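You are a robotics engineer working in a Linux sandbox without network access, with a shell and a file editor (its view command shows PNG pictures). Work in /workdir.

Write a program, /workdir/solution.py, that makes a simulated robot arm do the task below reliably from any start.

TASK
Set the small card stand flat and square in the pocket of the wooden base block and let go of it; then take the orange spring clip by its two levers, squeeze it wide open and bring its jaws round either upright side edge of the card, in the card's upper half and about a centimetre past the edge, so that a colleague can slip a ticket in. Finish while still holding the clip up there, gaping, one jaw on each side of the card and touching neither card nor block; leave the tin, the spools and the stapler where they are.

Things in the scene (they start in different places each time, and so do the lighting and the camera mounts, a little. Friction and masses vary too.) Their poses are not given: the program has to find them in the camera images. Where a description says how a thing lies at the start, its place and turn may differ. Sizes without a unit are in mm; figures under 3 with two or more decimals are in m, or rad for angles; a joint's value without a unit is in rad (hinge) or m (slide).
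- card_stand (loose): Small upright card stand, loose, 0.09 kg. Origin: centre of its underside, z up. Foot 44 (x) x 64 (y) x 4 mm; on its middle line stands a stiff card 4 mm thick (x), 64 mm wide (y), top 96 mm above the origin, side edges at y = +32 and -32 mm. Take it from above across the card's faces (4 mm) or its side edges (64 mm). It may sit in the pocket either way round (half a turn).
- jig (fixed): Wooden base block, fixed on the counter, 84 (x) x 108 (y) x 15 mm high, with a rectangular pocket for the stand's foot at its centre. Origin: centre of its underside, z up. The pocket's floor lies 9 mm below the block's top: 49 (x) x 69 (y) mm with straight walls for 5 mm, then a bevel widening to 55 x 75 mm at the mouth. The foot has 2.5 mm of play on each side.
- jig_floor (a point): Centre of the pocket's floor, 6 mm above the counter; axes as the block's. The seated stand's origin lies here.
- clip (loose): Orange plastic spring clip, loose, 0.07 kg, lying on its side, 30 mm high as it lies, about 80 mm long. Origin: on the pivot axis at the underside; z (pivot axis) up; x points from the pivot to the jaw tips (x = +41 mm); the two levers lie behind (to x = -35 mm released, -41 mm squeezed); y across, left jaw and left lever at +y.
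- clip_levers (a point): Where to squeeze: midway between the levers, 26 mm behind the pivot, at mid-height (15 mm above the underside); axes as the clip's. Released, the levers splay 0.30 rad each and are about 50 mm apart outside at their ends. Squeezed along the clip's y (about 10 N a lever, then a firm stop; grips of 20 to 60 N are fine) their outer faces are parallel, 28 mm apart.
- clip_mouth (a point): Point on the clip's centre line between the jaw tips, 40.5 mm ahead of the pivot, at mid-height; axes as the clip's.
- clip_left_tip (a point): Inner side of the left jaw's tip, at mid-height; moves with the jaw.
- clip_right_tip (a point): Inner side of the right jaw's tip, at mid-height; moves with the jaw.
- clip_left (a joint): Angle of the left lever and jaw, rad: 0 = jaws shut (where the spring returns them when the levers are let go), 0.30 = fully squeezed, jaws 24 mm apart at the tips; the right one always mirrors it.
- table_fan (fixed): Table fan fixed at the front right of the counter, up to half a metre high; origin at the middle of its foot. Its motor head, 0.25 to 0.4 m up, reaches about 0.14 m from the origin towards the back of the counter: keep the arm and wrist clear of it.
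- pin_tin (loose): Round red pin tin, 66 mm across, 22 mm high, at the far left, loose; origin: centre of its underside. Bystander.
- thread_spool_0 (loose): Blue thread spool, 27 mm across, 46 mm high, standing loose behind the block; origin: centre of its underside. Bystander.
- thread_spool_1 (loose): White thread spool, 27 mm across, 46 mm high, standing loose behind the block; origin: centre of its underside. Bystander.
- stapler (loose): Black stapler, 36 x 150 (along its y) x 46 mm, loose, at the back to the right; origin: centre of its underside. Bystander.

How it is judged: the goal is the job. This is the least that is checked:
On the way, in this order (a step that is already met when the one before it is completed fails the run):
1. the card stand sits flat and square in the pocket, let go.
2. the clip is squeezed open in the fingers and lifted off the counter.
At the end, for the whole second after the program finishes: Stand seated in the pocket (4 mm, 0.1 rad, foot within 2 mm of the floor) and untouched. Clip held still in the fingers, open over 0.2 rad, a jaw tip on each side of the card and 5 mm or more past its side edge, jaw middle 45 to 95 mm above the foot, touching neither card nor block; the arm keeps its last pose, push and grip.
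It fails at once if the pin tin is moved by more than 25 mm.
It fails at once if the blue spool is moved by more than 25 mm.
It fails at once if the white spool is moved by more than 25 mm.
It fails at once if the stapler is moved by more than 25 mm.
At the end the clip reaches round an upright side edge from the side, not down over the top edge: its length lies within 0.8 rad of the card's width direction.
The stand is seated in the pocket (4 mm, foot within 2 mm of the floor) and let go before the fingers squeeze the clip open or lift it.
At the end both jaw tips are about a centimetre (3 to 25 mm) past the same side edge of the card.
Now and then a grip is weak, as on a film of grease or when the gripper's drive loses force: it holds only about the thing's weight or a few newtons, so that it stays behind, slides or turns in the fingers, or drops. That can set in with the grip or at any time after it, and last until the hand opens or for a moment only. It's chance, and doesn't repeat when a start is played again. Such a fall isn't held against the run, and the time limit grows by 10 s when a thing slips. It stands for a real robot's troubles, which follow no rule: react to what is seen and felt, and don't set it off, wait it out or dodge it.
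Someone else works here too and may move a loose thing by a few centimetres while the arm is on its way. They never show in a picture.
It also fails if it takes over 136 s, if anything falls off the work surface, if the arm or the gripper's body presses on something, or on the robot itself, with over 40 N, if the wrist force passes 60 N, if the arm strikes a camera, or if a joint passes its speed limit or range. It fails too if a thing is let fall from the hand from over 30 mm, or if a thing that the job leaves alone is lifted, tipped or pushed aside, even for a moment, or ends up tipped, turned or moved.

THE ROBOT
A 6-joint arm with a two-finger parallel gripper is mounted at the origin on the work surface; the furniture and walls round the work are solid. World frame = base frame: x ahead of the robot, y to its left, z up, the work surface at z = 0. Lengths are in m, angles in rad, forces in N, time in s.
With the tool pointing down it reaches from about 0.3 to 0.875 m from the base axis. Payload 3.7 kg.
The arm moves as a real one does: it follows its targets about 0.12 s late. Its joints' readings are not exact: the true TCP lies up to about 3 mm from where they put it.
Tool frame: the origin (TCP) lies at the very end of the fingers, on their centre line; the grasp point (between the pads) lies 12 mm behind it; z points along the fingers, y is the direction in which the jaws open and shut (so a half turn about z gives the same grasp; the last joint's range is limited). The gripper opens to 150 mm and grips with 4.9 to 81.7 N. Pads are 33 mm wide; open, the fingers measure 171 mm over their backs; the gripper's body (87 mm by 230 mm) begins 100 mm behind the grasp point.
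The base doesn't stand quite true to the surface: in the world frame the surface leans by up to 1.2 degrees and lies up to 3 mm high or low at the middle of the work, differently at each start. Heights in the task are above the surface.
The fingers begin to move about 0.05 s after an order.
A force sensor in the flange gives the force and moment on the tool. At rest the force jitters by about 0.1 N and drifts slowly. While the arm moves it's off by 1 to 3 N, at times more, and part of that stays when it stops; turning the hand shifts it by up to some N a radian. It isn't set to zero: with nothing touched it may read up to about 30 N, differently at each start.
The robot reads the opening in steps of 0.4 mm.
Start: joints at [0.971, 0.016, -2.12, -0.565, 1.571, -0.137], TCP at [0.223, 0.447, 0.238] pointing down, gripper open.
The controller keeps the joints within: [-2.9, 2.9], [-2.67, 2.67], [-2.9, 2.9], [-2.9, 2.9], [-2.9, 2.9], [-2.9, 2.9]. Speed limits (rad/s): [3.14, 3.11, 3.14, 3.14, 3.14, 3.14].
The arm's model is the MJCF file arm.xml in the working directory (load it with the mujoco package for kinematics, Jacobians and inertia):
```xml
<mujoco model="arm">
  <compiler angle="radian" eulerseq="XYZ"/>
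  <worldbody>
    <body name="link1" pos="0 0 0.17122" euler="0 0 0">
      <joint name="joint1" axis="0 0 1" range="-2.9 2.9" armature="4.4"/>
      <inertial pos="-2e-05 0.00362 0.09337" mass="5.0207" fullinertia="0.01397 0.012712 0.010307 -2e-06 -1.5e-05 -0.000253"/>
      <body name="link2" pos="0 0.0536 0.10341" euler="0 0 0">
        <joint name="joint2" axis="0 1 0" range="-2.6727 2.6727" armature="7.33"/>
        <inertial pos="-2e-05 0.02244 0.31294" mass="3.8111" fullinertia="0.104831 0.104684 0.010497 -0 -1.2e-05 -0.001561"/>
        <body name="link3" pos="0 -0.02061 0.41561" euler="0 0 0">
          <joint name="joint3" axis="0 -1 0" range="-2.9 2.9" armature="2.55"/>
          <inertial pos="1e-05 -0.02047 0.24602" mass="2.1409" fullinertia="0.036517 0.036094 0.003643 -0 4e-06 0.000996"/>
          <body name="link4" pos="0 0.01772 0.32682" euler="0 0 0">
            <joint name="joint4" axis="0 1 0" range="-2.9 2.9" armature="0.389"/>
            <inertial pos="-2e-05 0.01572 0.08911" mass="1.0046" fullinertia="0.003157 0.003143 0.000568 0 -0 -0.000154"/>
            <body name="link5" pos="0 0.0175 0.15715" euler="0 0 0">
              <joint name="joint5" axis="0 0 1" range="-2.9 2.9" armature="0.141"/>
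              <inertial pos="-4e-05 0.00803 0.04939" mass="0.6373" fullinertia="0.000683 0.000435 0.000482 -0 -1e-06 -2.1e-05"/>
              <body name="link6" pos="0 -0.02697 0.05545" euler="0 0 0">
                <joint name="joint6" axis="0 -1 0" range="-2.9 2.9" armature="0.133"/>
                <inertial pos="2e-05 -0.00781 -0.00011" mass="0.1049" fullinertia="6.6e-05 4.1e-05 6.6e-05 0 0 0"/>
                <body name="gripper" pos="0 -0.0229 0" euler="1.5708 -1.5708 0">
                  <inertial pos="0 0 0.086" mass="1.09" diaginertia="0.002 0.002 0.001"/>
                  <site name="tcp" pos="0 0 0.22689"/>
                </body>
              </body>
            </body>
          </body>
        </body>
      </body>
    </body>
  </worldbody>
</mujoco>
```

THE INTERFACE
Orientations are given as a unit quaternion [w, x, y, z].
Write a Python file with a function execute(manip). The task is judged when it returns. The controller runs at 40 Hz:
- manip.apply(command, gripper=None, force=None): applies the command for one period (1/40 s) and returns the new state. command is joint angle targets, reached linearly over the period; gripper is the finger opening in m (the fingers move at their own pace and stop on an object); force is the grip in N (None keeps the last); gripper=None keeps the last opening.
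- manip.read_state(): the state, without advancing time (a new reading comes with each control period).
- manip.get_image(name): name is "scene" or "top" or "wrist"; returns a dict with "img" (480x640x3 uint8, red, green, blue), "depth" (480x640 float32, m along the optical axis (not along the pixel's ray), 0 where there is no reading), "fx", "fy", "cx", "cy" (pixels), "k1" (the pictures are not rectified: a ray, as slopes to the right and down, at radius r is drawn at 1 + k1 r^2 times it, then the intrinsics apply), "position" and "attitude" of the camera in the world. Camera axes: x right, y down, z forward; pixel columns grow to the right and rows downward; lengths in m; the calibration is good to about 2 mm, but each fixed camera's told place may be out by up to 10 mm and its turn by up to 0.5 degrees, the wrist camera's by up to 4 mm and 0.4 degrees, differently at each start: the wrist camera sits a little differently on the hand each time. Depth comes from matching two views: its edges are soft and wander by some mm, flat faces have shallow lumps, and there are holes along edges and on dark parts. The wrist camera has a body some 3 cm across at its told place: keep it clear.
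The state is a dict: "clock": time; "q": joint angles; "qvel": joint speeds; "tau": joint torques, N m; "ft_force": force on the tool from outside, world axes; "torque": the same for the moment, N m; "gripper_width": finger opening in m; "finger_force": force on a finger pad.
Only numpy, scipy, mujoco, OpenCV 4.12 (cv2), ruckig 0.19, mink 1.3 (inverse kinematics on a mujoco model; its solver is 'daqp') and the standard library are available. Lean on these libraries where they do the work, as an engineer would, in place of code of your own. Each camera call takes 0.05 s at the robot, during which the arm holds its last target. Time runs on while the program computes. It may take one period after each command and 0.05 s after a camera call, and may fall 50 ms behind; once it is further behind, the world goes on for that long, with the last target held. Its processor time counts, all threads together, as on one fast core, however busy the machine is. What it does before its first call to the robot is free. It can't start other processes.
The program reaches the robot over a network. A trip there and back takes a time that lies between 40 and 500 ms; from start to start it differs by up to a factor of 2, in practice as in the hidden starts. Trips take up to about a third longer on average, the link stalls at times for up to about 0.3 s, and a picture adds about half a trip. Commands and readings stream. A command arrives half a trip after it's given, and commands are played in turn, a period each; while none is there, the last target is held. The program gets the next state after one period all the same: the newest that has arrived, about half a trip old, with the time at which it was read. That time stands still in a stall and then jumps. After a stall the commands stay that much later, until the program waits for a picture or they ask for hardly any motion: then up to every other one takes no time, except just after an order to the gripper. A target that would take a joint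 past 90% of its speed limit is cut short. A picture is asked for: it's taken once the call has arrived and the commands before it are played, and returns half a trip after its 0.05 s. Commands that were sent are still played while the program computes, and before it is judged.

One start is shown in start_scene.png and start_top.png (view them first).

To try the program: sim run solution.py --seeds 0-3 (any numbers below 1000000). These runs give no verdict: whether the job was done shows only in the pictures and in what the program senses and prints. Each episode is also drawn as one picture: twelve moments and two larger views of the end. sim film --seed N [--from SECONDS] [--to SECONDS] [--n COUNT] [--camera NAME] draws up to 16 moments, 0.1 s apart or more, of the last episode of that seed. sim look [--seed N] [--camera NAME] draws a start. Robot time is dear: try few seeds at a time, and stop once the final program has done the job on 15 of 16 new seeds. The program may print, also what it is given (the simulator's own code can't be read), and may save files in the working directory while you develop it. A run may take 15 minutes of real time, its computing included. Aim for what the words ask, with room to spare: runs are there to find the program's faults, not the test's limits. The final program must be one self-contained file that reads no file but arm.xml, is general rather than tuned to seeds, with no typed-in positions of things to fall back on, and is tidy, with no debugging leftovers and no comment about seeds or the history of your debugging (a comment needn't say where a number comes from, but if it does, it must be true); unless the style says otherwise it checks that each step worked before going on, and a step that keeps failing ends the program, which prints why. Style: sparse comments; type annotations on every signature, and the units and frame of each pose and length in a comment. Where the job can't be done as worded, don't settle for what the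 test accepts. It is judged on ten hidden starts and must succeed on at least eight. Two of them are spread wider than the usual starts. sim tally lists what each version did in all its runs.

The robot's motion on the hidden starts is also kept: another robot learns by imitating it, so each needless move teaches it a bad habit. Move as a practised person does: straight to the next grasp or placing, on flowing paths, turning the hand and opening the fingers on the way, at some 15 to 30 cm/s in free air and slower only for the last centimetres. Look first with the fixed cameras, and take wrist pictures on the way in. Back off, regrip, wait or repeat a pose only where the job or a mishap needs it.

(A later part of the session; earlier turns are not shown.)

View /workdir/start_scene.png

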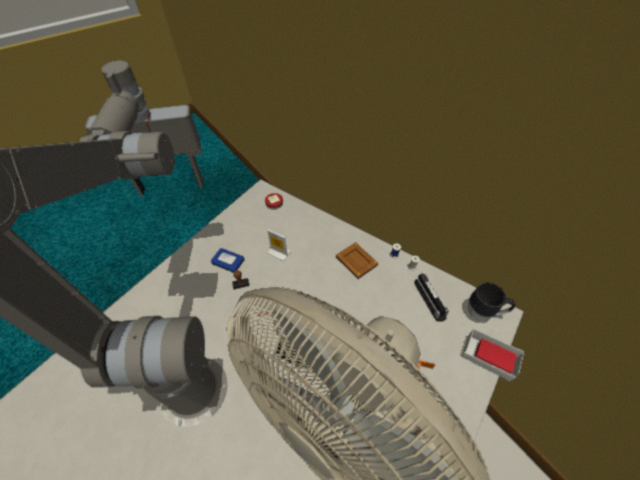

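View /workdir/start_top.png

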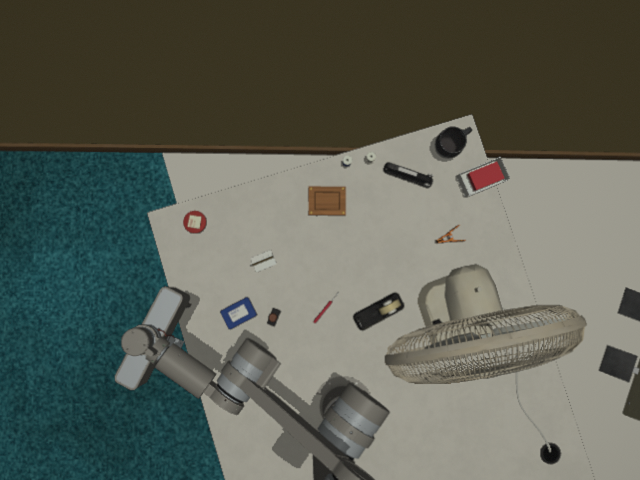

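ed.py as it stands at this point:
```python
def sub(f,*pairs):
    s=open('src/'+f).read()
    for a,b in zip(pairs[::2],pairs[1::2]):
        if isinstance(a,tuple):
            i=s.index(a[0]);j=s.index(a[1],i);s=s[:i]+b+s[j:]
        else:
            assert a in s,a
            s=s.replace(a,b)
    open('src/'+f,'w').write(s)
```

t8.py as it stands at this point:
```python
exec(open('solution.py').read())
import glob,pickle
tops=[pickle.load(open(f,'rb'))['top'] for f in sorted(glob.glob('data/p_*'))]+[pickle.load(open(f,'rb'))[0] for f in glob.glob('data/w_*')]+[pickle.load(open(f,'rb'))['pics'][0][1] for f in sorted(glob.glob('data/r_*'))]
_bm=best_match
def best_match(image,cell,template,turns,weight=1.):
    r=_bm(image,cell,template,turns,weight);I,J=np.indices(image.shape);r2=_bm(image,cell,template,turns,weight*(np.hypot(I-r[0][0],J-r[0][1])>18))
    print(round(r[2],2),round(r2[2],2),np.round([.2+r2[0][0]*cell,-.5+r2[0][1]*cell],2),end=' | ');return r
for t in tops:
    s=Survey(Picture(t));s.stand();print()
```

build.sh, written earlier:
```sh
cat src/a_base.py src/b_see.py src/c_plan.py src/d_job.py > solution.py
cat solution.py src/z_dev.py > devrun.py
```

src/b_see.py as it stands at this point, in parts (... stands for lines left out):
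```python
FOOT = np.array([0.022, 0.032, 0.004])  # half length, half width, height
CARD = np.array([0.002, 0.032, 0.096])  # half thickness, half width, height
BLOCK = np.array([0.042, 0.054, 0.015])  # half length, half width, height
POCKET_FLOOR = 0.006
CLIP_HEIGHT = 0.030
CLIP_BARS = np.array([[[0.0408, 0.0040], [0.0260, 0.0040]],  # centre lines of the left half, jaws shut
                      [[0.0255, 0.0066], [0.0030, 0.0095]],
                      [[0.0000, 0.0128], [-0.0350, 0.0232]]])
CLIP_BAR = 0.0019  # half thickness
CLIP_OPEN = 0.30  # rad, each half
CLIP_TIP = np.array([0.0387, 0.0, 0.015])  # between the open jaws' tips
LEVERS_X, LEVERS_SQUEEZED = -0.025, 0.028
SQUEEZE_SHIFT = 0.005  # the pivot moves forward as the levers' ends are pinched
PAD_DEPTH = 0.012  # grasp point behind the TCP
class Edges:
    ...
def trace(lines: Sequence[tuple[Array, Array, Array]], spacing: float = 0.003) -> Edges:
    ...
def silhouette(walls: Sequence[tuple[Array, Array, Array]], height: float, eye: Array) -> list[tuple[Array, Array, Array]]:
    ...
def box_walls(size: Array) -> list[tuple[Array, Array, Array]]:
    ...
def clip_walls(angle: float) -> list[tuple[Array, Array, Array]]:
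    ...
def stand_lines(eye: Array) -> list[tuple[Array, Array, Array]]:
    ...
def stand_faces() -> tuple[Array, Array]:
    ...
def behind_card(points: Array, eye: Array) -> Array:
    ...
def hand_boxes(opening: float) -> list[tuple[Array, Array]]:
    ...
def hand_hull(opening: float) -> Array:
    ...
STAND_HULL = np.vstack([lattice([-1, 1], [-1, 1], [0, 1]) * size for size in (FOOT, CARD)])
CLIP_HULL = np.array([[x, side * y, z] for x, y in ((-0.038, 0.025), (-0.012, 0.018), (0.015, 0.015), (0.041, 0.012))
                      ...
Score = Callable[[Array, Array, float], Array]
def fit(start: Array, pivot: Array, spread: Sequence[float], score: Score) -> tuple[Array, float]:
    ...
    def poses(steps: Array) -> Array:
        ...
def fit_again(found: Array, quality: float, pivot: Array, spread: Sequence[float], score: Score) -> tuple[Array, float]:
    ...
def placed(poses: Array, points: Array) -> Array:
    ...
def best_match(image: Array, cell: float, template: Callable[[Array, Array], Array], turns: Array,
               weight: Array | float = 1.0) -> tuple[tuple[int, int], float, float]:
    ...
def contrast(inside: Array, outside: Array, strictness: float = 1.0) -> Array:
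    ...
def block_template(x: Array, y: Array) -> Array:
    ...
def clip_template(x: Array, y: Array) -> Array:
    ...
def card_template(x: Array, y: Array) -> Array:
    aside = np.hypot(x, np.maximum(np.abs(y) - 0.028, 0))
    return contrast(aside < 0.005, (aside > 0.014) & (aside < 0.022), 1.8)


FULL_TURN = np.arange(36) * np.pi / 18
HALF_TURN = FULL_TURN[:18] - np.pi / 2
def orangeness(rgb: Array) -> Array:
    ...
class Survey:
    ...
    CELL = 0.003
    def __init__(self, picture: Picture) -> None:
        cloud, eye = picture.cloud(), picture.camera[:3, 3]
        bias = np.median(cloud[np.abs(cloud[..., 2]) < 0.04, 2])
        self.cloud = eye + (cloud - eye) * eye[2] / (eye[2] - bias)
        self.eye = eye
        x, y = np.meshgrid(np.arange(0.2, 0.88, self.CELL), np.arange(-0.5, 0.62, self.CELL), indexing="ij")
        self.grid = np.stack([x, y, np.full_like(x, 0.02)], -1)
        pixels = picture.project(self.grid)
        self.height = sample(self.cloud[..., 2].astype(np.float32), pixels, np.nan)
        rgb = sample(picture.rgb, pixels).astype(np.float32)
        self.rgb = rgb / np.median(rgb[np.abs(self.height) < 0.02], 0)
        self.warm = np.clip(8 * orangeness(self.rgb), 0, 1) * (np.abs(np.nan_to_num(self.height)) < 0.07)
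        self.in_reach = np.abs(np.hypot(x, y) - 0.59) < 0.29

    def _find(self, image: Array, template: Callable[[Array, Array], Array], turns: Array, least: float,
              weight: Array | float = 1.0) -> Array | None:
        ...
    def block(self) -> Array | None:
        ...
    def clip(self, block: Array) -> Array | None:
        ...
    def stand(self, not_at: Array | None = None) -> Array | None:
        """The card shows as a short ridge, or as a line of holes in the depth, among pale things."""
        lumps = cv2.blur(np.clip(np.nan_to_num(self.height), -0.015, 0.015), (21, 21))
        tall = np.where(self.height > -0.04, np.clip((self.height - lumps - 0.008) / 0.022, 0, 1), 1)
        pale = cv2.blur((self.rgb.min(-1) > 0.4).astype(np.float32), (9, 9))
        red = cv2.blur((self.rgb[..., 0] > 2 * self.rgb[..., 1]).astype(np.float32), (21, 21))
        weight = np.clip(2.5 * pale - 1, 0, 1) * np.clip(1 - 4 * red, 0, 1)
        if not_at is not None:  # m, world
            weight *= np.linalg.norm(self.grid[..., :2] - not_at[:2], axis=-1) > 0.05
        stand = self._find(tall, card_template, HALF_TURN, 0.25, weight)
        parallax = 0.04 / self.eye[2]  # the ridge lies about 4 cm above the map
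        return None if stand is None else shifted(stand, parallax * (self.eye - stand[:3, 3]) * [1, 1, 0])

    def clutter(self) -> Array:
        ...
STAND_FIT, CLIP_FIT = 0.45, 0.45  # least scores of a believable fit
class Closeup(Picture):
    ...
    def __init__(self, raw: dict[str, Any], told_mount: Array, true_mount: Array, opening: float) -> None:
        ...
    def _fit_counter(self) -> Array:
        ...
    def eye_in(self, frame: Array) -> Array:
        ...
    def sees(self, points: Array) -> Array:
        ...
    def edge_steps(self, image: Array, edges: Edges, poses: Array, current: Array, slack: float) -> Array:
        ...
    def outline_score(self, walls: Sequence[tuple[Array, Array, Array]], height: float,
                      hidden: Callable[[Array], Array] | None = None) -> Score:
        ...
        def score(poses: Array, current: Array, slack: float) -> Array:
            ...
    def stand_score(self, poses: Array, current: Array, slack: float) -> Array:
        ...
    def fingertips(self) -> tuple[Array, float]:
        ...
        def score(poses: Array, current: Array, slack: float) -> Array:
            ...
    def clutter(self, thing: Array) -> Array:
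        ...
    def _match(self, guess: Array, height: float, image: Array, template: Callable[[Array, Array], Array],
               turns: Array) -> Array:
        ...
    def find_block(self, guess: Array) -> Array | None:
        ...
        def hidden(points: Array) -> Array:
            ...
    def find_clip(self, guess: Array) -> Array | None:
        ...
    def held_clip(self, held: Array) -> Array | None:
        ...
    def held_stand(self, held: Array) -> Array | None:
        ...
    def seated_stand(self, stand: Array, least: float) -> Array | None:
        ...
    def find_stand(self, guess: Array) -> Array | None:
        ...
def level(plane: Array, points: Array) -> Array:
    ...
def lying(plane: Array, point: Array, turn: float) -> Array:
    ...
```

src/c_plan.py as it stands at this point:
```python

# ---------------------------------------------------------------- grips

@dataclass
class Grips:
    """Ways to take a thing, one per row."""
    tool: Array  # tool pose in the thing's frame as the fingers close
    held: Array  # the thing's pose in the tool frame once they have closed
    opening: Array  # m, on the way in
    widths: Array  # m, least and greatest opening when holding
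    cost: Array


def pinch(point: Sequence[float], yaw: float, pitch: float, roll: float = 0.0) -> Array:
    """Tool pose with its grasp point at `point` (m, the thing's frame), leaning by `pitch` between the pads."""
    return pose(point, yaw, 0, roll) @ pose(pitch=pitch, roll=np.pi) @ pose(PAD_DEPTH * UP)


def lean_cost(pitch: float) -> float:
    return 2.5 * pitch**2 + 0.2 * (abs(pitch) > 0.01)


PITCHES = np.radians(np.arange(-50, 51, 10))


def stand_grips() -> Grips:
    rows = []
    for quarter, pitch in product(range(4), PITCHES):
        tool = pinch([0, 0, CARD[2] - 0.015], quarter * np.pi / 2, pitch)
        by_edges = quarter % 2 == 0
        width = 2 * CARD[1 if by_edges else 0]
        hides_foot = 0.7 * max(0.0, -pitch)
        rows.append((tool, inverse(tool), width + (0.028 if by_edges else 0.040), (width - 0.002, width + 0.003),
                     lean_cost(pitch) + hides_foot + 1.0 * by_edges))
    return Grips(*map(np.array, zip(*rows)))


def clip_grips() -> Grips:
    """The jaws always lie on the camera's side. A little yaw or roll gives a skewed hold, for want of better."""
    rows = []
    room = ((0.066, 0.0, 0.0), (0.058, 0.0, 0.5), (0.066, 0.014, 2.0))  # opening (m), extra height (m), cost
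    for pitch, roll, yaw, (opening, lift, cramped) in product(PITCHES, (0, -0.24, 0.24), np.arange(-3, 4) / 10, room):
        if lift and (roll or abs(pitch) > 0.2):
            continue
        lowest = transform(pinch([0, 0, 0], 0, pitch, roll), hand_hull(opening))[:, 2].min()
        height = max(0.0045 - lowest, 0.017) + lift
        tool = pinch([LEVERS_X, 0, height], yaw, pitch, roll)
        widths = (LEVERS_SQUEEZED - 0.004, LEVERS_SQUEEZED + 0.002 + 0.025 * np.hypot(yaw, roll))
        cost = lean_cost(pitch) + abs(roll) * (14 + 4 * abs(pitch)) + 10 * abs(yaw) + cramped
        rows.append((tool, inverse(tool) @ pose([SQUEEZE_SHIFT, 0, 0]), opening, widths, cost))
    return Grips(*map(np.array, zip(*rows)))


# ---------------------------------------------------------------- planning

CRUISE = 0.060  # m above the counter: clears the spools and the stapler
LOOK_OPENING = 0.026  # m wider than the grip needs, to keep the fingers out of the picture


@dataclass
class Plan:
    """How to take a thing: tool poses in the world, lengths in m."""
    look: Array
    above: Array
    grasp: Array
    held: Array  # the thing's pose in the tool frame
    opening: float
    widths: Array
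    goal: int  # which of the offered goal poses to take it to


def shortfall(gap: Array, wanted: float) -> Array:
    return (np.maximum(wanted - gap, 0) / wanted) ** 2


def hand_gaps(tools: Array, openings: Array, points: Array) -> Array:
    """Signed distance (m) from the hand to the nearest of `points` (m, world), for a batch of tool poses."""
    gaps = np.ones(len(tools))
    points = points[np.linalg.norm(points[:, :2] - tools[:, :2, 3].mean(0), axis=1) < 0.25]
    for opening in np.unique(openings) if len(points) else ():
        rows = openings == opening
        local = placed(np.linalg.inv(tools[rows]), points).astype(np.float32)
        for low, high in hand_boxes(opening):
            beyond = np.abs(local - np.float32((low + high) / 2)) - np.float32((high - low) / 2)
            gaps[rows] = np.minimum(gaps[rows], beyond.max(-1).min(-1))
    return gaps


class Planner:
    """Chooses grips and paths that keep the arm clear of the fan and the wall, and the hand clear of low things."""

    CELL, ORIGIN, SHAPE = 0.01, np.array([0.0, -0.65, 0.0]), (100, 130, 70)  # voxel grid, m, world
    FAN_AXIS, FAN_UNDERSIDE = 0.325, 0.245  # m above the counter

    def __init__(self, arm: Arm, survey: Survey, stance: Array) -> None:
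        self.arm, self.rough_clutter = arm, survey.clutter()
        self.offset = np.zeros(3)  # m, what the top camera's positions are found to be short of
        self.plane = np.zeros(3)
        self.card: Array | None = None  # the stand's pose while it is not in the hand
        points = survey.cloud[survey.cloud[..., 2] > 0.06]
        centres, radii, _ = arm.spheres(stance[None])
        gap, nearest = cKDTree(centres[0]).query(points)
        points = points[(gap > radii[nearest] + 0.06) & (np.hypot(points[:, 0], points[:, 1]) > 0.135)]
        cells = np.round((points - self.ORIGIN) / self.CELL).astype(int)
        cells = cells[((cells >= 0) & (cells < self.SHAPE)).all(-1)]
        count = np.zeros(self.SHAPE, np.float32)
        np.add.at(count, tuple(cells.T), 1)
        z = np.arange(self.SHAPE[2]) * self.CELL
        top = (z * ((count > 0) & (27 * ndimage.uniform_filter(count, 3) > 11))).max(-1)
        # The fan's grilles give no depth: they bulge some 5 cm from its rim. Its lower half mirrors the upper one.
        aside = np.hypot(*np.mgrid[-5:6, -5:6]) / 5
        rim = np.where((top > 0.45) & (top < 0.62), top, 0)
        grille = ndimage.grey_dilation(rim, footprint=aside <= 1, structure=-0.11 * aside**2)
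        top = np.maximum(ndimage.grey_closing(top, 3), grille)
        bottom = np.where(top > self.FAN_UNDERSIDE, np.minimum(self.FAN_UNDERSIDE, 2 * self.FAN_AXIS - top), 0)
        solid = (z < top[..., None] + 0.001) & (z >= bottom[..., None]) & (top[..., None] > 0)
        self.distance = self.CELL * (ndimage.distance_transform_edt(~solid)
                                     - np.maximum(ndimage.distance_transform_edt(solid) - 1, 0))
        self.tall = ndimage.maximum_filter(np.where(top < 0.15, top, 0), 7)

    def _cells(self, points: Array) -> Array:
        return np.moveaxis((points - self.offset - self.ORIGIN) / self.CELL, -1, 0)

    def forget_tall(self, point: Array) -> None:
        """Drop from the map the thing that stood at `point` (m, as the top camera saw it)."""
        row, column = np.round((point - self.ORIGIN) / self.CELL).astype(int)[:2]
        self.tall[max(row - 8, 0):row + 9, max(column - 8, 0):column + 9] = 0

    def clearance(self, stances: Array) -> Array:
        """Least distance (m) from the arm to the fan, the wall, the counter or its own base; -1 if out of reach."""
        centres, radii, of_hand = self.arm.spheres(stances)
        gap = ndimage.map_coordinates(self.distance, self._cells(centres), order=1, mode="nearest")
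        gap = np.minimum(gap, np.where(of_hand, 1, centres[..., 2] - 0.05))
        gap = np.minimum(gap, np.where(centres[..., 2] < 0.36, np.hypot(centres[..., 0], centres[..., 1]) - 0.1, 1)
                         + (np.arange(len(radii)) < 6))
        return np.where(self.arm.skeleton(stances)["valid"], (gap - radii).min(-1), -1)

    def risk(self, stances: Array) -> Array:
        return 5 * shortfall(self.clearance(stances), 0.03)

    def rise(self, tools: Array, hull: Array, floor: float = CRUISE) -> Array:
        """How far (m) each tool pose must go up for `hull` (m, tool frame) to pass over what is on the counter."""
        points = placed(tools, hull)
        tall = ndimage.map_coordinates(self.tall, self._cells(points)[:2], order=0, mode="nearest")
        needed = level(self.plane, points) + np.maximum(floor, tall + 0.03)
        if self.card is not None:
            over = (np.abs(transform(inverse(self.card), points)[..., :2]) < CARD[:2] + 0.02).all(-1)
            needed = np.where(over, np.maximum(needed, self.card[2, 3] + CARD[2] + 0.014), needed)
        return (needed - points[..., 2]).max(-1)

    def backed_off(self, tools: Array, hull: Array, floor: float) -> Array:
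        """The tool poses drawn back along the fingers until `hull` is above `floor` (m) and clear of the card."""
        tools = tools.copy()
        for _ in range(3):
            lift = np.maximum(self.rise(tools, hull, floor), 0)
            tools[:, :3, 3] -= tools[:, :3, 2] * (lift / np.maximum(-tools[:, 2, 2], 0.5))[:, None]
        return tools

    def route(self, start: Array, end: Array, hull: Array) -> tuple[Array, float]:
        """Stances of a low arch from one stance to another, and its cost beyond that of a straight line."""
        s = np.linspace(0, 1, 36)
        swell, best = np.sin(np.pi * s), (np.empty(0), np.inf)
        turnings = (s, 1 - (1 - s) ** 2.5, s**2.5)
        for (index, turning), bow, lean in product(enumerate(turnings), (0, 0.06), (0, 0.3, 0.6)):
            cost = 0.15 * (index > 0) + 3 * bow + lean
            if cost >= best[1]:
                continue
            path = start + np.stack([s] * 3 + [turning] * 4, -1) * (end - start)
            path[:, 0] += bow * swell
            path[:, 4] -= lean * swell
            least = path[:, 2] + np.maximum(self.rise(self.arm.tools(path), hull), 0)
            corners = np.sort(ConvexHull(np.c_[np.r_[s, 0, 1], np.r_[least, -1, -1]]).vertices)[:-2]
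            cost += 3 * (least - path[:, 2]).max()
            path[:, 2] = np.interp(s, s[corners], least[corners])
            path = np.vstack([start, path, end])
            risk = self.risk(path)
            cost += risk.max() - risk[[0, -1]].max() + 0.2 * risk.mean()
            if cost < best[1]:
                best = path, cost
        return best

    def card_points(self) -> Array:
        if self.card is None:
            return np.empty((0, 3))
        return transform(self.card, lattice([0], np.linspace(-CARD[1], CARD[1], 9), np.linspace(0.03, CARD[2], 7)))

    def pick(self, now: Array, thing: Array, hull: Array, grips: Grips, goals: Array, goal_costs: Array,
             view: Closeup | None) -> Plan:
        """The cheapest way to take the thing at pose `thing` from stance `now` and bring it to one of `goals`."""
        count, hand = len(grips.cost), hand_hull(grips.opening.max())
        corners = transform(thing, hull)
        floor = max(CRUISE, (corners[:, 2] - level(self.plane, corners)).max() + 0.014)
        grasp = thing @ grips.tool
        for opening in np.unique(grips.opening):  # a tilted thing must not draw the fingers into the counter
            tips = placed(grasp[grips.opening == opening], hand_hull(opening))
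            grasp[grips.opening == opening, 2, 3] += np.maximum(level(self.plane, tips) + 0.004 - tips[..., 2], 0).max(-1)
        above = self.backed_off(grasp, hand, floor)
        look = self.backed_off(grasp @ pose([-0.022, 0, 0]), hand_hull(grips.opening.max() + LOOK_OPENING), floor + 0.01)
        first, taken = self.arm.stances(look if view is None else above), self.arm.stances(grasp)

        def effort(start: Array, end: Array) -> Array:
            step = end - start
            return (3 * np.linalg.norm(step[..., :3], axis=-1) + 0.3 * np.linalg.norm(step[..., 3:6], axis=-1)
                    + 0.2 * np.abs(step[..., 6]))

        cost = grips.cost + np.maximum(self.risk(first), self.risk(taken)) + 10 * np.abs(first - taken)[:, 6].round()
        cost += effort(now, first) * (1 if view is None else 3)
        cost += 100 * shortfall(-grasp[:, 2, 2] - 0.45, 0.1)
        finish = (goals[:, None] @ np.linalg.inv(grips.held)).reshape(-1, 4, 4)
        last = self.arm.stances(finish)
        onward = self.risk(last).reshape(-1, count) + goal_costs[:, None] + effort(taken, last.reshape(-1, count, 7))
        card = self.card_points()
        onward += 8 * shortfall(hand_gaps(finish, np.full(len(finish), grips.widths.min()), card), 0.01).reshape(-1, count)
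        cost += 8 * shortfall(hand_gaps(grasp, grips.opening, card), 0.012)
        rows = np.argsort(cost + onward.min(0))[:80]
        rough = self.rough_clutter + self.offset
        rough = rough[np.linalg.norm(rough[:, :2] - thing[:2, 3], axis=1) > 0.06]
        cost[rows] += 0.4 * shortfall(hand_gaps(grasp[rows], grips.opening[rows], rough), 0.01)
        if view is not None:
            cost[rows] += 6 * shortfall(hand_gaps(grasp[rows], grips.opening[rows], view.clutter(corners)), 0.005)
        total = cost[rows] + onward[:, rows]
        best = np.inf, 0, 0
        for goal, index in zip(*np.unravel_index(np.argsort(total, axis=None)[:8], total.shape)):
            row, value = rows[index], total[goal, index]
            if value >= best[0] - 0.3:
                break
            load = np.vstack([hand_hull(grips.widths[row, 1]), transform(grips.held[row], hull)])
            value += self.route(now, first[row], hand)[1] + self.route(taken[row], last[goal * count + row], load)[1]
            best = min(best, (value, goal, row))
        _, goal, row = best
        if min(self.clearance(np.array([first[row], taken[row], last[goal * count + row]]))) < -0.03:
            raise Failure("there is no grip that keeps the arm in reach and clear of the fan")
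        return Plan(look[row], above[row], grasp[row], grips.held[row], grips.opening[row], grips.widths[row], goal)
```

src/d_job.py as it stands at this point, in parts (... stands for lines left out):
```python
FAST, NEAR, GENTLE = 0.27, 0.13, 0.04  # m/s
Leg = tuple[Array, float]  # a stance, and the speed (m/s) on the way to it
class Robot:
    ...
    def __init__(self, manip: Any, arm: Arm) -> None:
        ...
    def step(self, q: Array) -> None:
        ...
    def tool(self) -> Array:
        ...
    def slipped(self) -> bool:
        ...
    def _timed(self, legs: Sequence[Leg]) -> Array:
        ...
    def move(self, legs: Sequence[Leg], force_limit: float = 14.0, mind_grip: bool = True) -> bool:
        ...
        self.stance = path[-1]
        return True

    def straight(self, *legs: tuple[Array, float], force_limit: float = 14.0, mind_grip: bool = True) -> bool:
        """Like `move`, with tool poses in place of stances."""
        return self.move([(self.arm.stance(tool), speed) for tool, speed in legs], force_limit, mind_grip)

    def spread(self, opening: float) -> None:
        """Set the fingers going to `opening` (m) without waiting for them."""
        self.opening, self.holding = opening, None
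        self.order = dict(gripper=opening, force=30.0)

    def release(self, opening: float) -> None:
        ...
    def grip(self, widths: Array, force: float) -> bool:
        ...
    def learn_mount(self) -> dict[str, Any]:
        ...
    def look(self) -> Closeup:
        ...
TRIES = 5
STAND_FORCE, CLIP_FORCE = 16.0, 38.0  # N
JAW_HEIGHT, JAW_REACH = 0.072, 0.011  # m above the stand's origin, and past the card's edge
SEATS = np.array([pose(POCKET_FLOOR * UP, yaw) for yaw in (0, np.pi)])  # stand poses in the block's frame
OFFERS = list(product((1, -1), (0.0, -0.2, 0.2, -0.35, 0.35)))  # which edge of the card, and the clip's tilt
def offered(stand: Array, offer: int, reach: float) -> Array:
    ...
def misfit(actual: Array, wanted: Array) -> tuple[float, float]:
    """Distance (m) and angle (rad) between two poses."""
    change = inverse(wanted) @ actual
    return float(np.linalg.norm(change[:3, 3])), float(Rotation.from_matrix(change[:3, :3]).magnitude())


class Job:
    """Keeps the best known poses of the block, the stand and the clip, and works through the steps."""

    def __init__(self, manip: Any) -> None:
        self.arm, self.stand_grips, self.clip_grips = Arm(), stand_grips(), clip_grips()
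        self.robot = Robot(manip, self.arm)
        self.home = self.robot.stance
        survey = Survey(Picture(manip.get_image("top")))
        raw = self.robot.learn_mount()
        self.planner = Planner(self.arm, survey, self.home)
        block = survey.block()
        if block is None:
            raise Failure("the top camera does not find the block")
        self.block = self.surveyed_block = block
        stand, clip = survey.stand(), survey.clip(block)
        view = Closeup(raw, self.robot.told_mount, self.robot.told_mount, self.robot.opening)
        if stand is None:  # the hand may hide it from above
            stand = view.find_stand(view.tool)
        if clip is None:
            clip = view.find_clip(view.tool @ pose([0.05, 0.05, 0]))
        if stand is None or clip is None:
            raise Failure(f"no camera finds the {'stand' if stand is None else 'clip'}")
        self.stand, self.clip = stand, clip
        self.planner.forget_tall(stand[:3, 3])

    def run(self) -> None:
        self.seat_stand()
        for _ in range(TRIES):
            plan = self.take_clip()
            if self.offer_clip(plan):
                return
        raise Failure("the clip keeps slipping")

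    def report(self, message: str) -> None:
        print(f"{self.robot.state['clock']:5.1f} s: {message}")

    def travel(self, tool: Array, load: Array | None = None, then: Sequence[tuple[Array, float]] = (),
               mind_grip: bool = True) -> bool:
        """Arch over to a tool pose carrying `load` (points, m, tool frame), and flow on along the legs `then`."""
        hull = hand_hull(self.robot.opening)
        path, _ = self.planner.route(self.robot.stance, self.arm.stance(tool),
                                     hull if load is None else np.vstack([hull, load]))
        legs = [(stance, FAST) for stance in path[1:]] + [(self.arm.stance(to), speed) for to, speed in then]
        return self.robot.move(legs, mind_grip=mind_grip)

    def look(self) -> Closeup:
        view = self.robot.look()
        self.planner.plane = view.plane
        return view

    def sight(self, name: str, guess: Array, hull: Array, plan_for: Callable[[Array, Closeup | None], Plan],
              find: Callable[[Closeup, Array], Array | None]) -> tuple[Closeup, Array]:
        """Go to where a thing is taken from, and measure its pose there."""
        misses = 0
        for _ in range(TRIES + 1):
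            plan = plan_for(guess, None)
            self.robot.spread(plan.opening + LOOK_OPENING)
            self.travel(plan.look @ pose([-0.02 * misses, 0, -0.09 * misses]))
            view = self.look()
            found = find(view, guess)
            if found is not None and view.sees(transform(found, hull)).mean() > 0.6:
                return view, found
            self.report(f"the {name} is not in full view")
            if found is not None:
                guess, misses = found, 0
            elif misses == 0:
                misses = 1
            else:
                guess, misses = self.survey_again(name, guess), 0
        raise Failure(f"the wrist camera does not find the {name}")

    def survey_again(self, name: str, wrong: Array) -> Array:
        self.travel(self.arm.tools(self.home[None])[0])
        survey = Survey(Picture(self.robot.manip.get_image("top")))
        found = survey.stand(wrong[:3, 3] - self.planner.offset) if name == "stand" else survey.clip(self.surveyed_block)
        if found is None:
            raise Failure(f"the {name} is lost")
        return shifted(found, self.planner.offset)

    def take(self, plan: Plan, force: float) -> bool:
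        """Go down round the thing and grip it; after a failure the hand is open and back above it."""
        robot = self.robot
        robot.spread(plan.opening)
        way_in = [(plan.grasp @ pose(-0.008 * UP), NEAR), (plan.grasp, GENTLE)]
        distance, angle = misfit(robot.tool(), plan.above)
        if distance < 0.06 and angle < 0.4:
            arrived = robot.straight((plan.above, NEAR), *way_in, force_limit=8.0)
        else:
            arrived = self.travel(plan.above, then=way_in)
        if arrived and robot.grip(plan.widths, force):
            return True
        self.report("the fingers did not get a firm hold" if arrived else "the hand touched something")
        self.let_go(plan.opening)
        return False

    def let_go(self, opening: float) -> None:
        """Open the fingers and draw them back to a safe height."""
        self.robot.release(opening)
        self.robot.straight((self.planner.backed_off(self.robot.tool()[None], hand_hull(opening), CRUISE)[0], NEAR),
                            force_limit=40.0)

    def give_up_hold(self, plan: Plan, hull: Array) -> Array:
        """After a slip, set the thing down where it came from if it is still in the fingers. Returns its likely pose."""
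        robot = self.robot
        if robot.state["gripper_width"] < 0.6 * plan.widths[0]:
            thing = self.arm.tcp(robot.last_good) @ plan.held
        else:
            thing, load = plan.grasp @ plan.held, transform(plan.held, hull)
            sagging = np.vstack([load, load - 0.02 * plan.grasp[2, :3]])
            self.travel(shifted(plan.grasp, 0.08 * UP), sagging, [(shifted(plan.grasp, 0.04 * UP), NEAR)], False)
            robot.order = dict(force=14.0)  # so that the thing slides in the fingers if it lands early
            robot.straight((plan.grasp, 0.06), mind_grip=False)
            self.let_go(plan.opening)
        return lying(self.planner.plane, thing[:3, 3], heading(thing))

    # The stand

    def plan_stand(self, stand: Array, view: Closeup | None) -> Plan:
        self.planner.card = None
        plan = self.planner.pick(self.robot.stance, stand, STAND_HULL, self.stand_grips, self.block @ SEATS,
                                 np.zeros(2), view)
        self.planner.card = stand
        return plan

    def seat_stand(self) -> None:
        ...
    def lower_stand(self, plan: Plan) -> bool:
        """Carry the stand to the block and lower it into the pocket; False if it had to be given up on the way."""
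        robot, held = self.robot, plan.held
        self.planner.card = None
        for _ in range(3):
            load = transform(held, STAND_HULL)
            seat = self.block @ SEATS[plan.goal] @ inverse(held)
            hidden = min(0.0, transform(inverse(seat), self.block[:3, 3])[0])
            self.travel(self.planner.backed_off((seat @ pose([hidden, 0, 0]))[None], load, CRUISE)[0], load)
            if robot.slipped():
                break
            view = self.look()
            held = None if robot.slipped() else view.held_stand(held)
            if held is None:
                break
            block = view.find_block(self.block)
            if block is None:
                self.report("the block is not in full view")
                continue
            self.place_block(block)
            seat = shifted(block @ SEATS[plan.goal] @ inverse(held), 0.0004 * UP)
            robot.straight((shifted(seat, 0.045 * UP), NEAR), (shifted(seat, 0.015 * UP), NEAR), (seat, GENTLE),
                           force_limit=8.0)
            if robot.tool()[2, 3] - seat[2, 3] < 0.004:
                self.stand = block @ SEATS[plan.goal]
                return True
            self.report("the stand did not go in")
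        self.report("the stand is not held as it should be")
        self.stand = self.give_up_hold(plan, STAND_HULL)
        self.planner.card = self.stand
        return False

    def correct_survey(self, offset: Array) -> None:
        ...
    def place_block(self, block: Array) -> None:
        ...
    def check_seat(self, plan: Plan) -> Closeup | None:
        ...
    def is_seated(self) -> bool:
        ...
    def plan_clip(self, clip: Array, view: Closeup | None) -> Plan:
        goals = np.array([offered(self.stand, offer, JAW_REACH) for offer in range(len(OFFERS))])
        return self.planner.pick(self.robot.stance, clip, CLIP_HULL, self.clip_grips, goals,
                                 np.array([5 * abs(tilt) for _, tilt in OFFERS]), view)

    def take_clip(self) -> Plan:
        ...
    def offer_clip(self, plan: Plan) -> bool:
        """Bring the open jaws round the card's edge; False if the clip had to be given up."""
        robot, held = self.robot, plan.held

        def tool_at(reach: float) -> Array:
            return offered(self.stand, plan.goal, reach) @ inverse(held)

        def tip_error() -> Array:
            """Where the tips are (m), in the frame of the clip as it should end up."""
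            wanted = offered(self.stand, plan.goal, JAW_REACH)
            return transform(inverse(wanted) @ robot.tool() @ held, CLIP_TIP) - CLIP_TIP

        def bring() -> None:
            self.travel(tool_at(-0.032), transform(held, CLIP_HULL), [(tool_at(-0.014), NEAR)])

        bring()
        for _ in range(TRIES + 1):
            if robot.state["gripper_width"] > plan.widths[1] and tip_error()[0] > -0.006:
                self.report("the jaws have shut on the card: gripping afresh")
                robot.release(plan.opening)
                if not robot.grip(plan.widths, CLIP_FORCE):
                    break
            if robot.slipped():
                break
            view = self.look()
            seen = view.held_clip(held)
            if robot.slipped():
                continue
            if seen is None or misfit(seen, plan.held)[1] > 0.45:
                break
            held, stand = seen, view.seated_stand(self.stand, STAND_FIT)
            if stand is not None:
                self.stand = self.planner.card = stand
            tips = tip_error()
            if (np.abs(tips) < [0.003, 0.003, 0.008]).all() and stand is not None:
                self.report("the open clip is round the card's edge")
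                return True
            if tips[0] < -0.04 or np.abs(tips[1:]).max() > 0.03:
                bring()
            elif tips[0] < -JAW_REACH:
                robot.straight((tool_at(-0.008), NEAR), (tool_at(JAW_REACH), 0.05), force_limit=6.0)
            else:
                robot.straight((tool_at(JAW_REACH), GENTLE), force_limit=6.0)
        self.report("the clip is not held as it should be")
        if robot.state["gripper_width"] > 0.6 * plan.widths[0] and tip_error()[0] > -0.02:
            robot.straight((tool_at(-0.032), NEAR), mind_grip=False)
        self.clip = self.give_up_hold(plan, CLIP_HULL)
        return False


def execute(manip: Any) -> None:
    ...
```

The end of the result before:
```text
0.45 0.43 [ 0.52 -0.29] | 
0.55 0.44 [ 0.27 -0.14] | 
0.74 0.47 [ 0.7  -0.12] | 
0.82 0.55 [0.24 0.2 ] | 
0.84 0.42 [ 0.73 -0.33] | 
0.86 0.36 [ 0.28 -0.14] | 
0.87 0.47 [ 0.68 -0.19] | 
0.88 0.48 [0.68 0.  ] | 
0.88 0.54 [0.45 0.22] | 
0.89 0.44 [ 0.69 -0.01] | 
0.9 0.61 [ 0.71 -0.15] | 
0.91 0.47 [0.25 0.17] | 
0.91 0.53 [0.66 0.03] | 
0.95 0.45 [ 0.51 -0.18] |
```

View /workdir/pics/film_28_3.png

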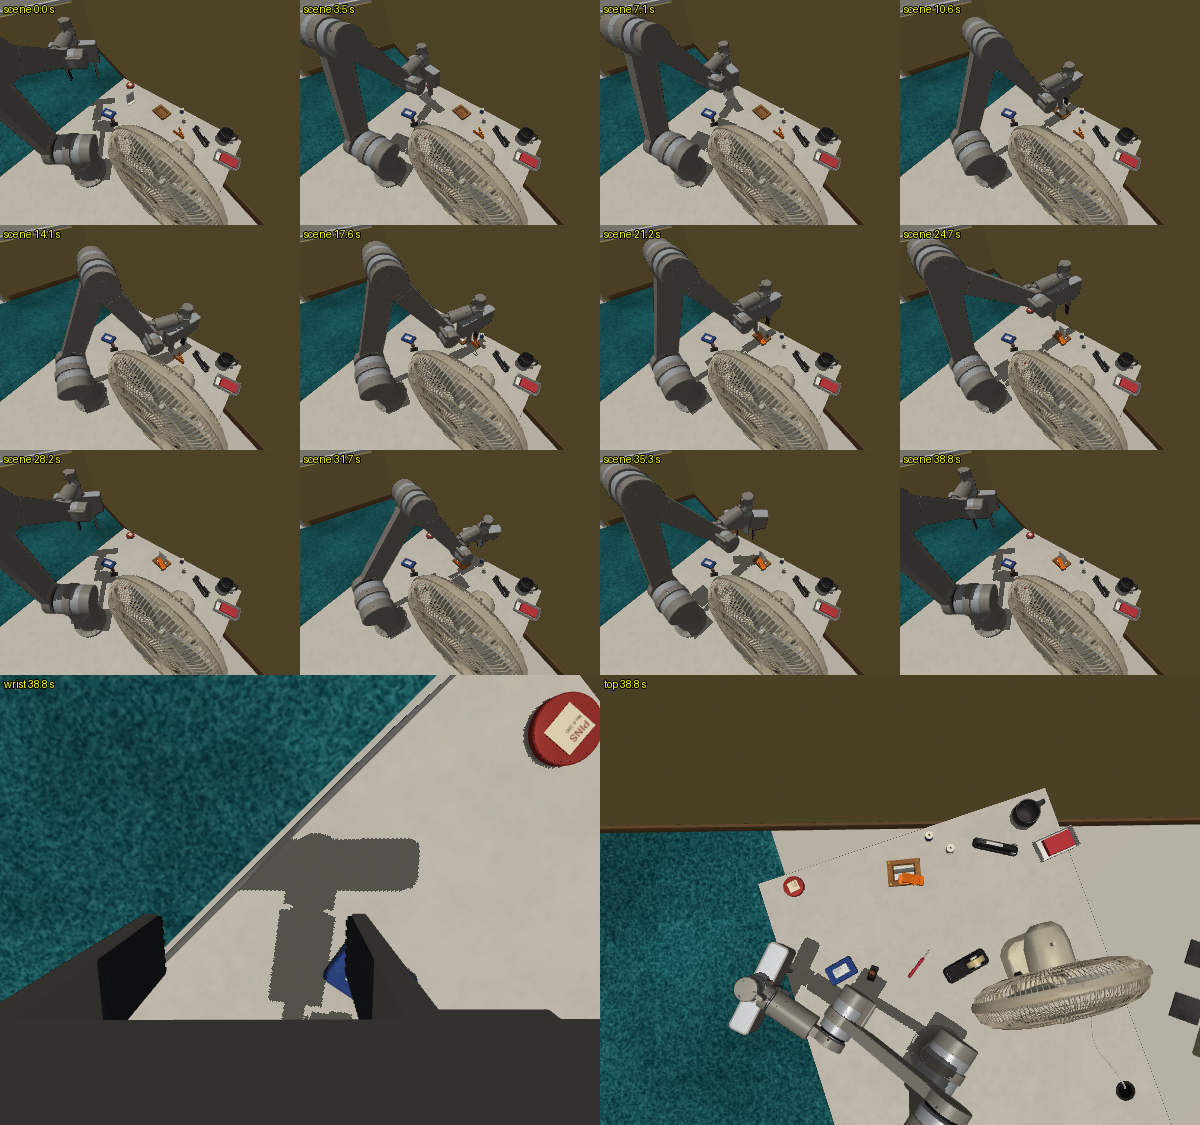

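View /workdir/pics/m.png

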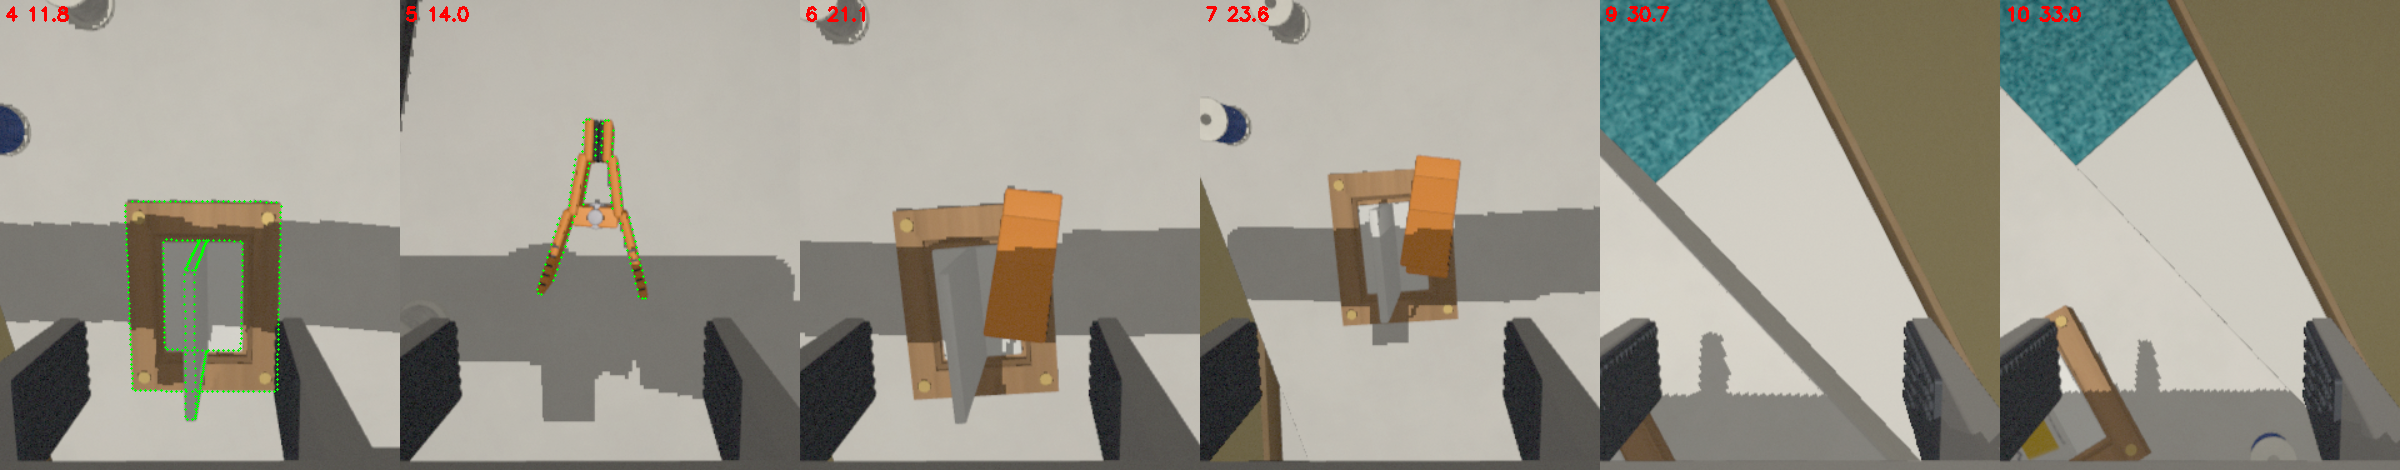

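```bash
cd /workdir; python - <<'E'
from ed import sub
sub('b_see.py',
'''    return contrast(aside < 0.005, (aside > 0.014) & (aside < 0.022), 1.8)''','''    ends = (np.abs(x) < 0.008) & (np.abs(np.abs(y) - 0.055) < 0.008)
    return contrast(aside < 0.005, (aside > 0.014) & (aside < 0.022), 1.3) - 0.6 * ends / ends.sum()''',
"np.clip(2.5 * pale - 1, 0, 1) * np.clip","(0.4 + 0.6 * pale) * np.clip",
"(self.rgb.min(-1) > 0.4).astype(np.float32), (9, 9))","(self.rgb[..., 1] > 0.5).astype(np.float32), (11, 11))",
"        self.warm = np.clip(8 * orangeness(self.rgb), 0, 1) * (np.abs(np.nan_to_num(self.height)) < 0.07)\n",
"        on_counter = cv2.blur((np.abs(self.height) < 0.07).astype(np.float32), (15, 15)) > 0.5\n        self.warm = np.clip(8 * orangeness(self.rgb), 0, 1) * on_counter\n")
sub('c_plan.py',
"(0, 0.06), (0, 0.3, 0.6)):","(0, 0.07, -0.07, -0.12), (0, 0.3, 0.6)):","3 * bow + lean","3 * abs(bow) + lean",
"cost += 3 * (least - path[:, 2]).max()","cost += height_cost * (least.max() - least[[0, -1]].max())",
"def route(self, start: Array, end: Array, hull: Array) ->","def route(self, start: Array, end: Array, hull: Array, height_cost: float) ->",
"self.route(now, first[row], hand)[1] + self.route(taken[row], last[goal * count + row], load)[1]","self.route(now, first[row], hand, EMPTY)[1]\n            value += self.route(taken[row], last[goal * count + row], load, LADEN)[1]",
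"LOOK_OPENING = ","EMPTY, LADEN = 3.0, 20.0  # cost per m of climbing: a load is taken round the card rather than over it\nLOOK_OPENING = ",
"last = self.arm.stances(finish)\n","last = self.arm.stances(finish)\n        entry = self.arm.stances((goals[:, None] @ lead_in @ np.linalg.inv(grips.held)).reshape(-1, 4, 4))\n",
"last[goal * count + row], load, LADEN","entry[goal * count + row], load, LADEN",
"             view: Closeup | None) -> Plan:","             lead_in: Array, view: Closeup | None) -> Plan:",
'''and bring it to one of `goals`."""''','''and bring it to one of `goals`.

        `lead_in` is the thing's pose in the goal's frame where the last, straight stretch begins.
        """''')
sub('d_job.py',
("        hull = hand_hull(self.robot.opening)","        legs = [(stance"),'''        hull, climbing = hand_hull(self.robot.opening), EMPTY
        if load is not None:
            hull, climbing = np.vstack([hull, load]), LADEN
        path, _ = self.planner.route(self.robot.stance, self.arm.stance(tool), hull, climbing)
''',
"np.zeros(2), view)","np.zeros(2), pose(CRUISE * UP), view)",
"for _, tilt in OFFERS]), view)","for _, tilt in OFFERS]), pose([-0.043, 0, 0]), view)",
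'''    def spread(self''','''    def settle(self) -> None:
        """Wait until the readings have caught up with the commands."""
        for _ in range(60):
            self.step(self.q)
            if np.abs(self.state["q"] - self.q).max() < 0.003:
                return

    def spread(self''',
("    def give_up_hold","    # The stand"),'''    def give_up_hold(self, plan: Plan, hull: Array) -> Array:
        """After a slip, set the thing down where it came from if it is still in the fingers. Returns its likely pose."""
        robot, load = self.robot, transform(plan.held, hull)
        robot.holding = np.array([0.6 * plan.widths[0], plan.opening - 0.004])
        if not robot.slipped():
            sagging = np.vstack([load, load - 0.02 * plan.grasp[2, :3]])
            self.travel(shifted(plan.grasp, 0.08 * UP), sagging, [(shifted(plan.grasp, 0.03 * UP), NEAR)])
            robot.order = dict(force=12.0)  # so that the thing slides in the fingers if it lands early
            robot.settle()
        thing = self.arm.tcp(robot.last_good) @ plan.held
        if not robot.slipped():
            robot.straight((shifted(plan.grasp, 0.002 * UP), 0.05))
        self.let_go(plan.opening)
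        return lying(self.planner.plane, thing[:3, 3], heading(thing))

''',
'''        self.robot.straight((self.planner.backed_off(self.robot.tool()[None], hand_hull(opening), CRUISE)[0], NEAR),
                            force_limit=40.0)''','''        clear = self.planner.backed_off(self.robot.tool()[None], hand_hull(opening), CRUISE)[0]
        if misfit(clear, self.robot.tool())[0] > 0.01:
            self.robot.straight((clear, NEAR), force_limit=40.0)''',
'''and tip_error()[0] > -0.006:''','''and (np.abs(tip_error()) < [0.007, 0.006, 0.02]).all():''',
'''        if robot.state["gripper_width"] > 0.6 * plan.widths[0] and tip_error()[0] > -0.02:''','''        if robot.state["gripper_width"] > 0.6 * plan.widths[0] and (np.abs(tip_error()) < 0.02).all():''',
'''then: Sequence[tuple[Array, float]] = (),
               mind_grip: bool = True) -> bool:''','''then: Sequence[tuple[Array, float]] = ()) -> bool:''',
"self.robot.move(legs, mind_grip=mind_grip)","self.robot.move(legs)",
"            if robot.slipped():\n                break\n            view = self.look()\n            seen","            if robot.slipped():\n                break\n            view = self.look()\n            seen",
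)
E
sh build.sh; python t8.py | sort -u; cat src/d_job.py | sed -n '/def offer_clip/,$p'
```

```text
0.57 0.47 [0.2  0.25] | 
0.64 0.44 [ 0.73 -0.32] | 
0.73 0.48 [ 0.27 -0.14] | 
0.74 0.48 [ 0.7  -0.12] | 
0.77 0.54 [0.2  0.27] | 
0.81 0.43 [ 0.28 -0.14] | 
0.82 0.53 [0.65 0.03] | 
0.83 0.53 [0.2  0.27] | 
0.84 0.47 [ 0.69 -0.01] | 
0.85 0.46 [ 0.5  -0.21] | 
0.86 0.5 [0.2  0.26] | 
0.89 0.42 [ 0.41 -0.39] | 
0.89 0.45 [0.2  0.25] | 
0.92 0.61 [ 0.71 -0.17] | 
    def offer_clip(self, plan: Plan) -> bool:
        """Bring the open jaws round the card's edge; False if the clip had to be given up."""
        robot, held = self.robot, plan.held

        def tool_at(reach: float) -> Array:
            return offered(self.stand, plan.goal, reach) @ inverse(held)

        def tip_error() -> Array:
            """Where the tips are (m), in the frame of the clip as it should end up."""
            wanted = offered(self.stand, plan.goal, JAW_REACH)
            return transform(inverse(wanted) @ robot.tool() @ held, CLIP_TIP) - CLIP_TIP

        def bring() -> None:
            self.travel(tool_at(-0.032), transform(held, CLIP_HULL), [(tool_at(-0.014), NEAR)])

        bring()
        for _ in range(TRIES + 1):
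            if robot.state["gripper_width"] > plan.widths[1] and (np.abs(tip_error()) < [0.007, 0.006, 0.02]).all():
                self.report("the jaws have shut on the card: gripping afresh")
                robot.release(plan.opening)
                if not robot.grip(plan.widths, CLIP_FORCE):
                    break
            if robot.slipped():
                break
            view = self.look()
            seen = view.held_clip(held)
            if robot.slipped():
                continue
            if seen is None or misfit(seen, plan.held)[1] > 0.45:
                break
            held, stand = seen, view.seated_stand(self.stand, STAND_FIT)
            if stand is not None:
                self.stand = self.planner.card = stand
            tips = tip_error()
            if (np.abs(tips) < [0.003, 0.003, 0.008]).all() and stand is not None:
                self.report("the open clip is round the card's edge")
                return True
            if tips[0] < -0.04 or np.abs(tips[1:]).max() > 0.03:
                bring()
            elif tips[0] < -JAW_REACH:
                robot.straight((tool_at(-0.008), NEAR), (tool_at(JAW_REACH), 0.05), force_limit=6.0)
            else:
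                robot.straight((tool_at(JAW_REACH), GENTLE), force_limit=6.0)
        self.report("the clip is not held as it should be")
        if robot.state["gripper_width"] > 0.6 * plan.widths[0] and (np.abs(tip_error()) < 0.02).all():
            robot.straight((tool_at(-0.032), NEAR), mind_grip=False)
        self.clip = self.give_up_hold(plan, CLIP_HULL)
        return False


def execute(manip: Any) -> None:
    cv2.setNumThreads(1)
    try:
        Job(manip).run()
    except Failure as reason:
        print(f"Giving up: {reason}")
```

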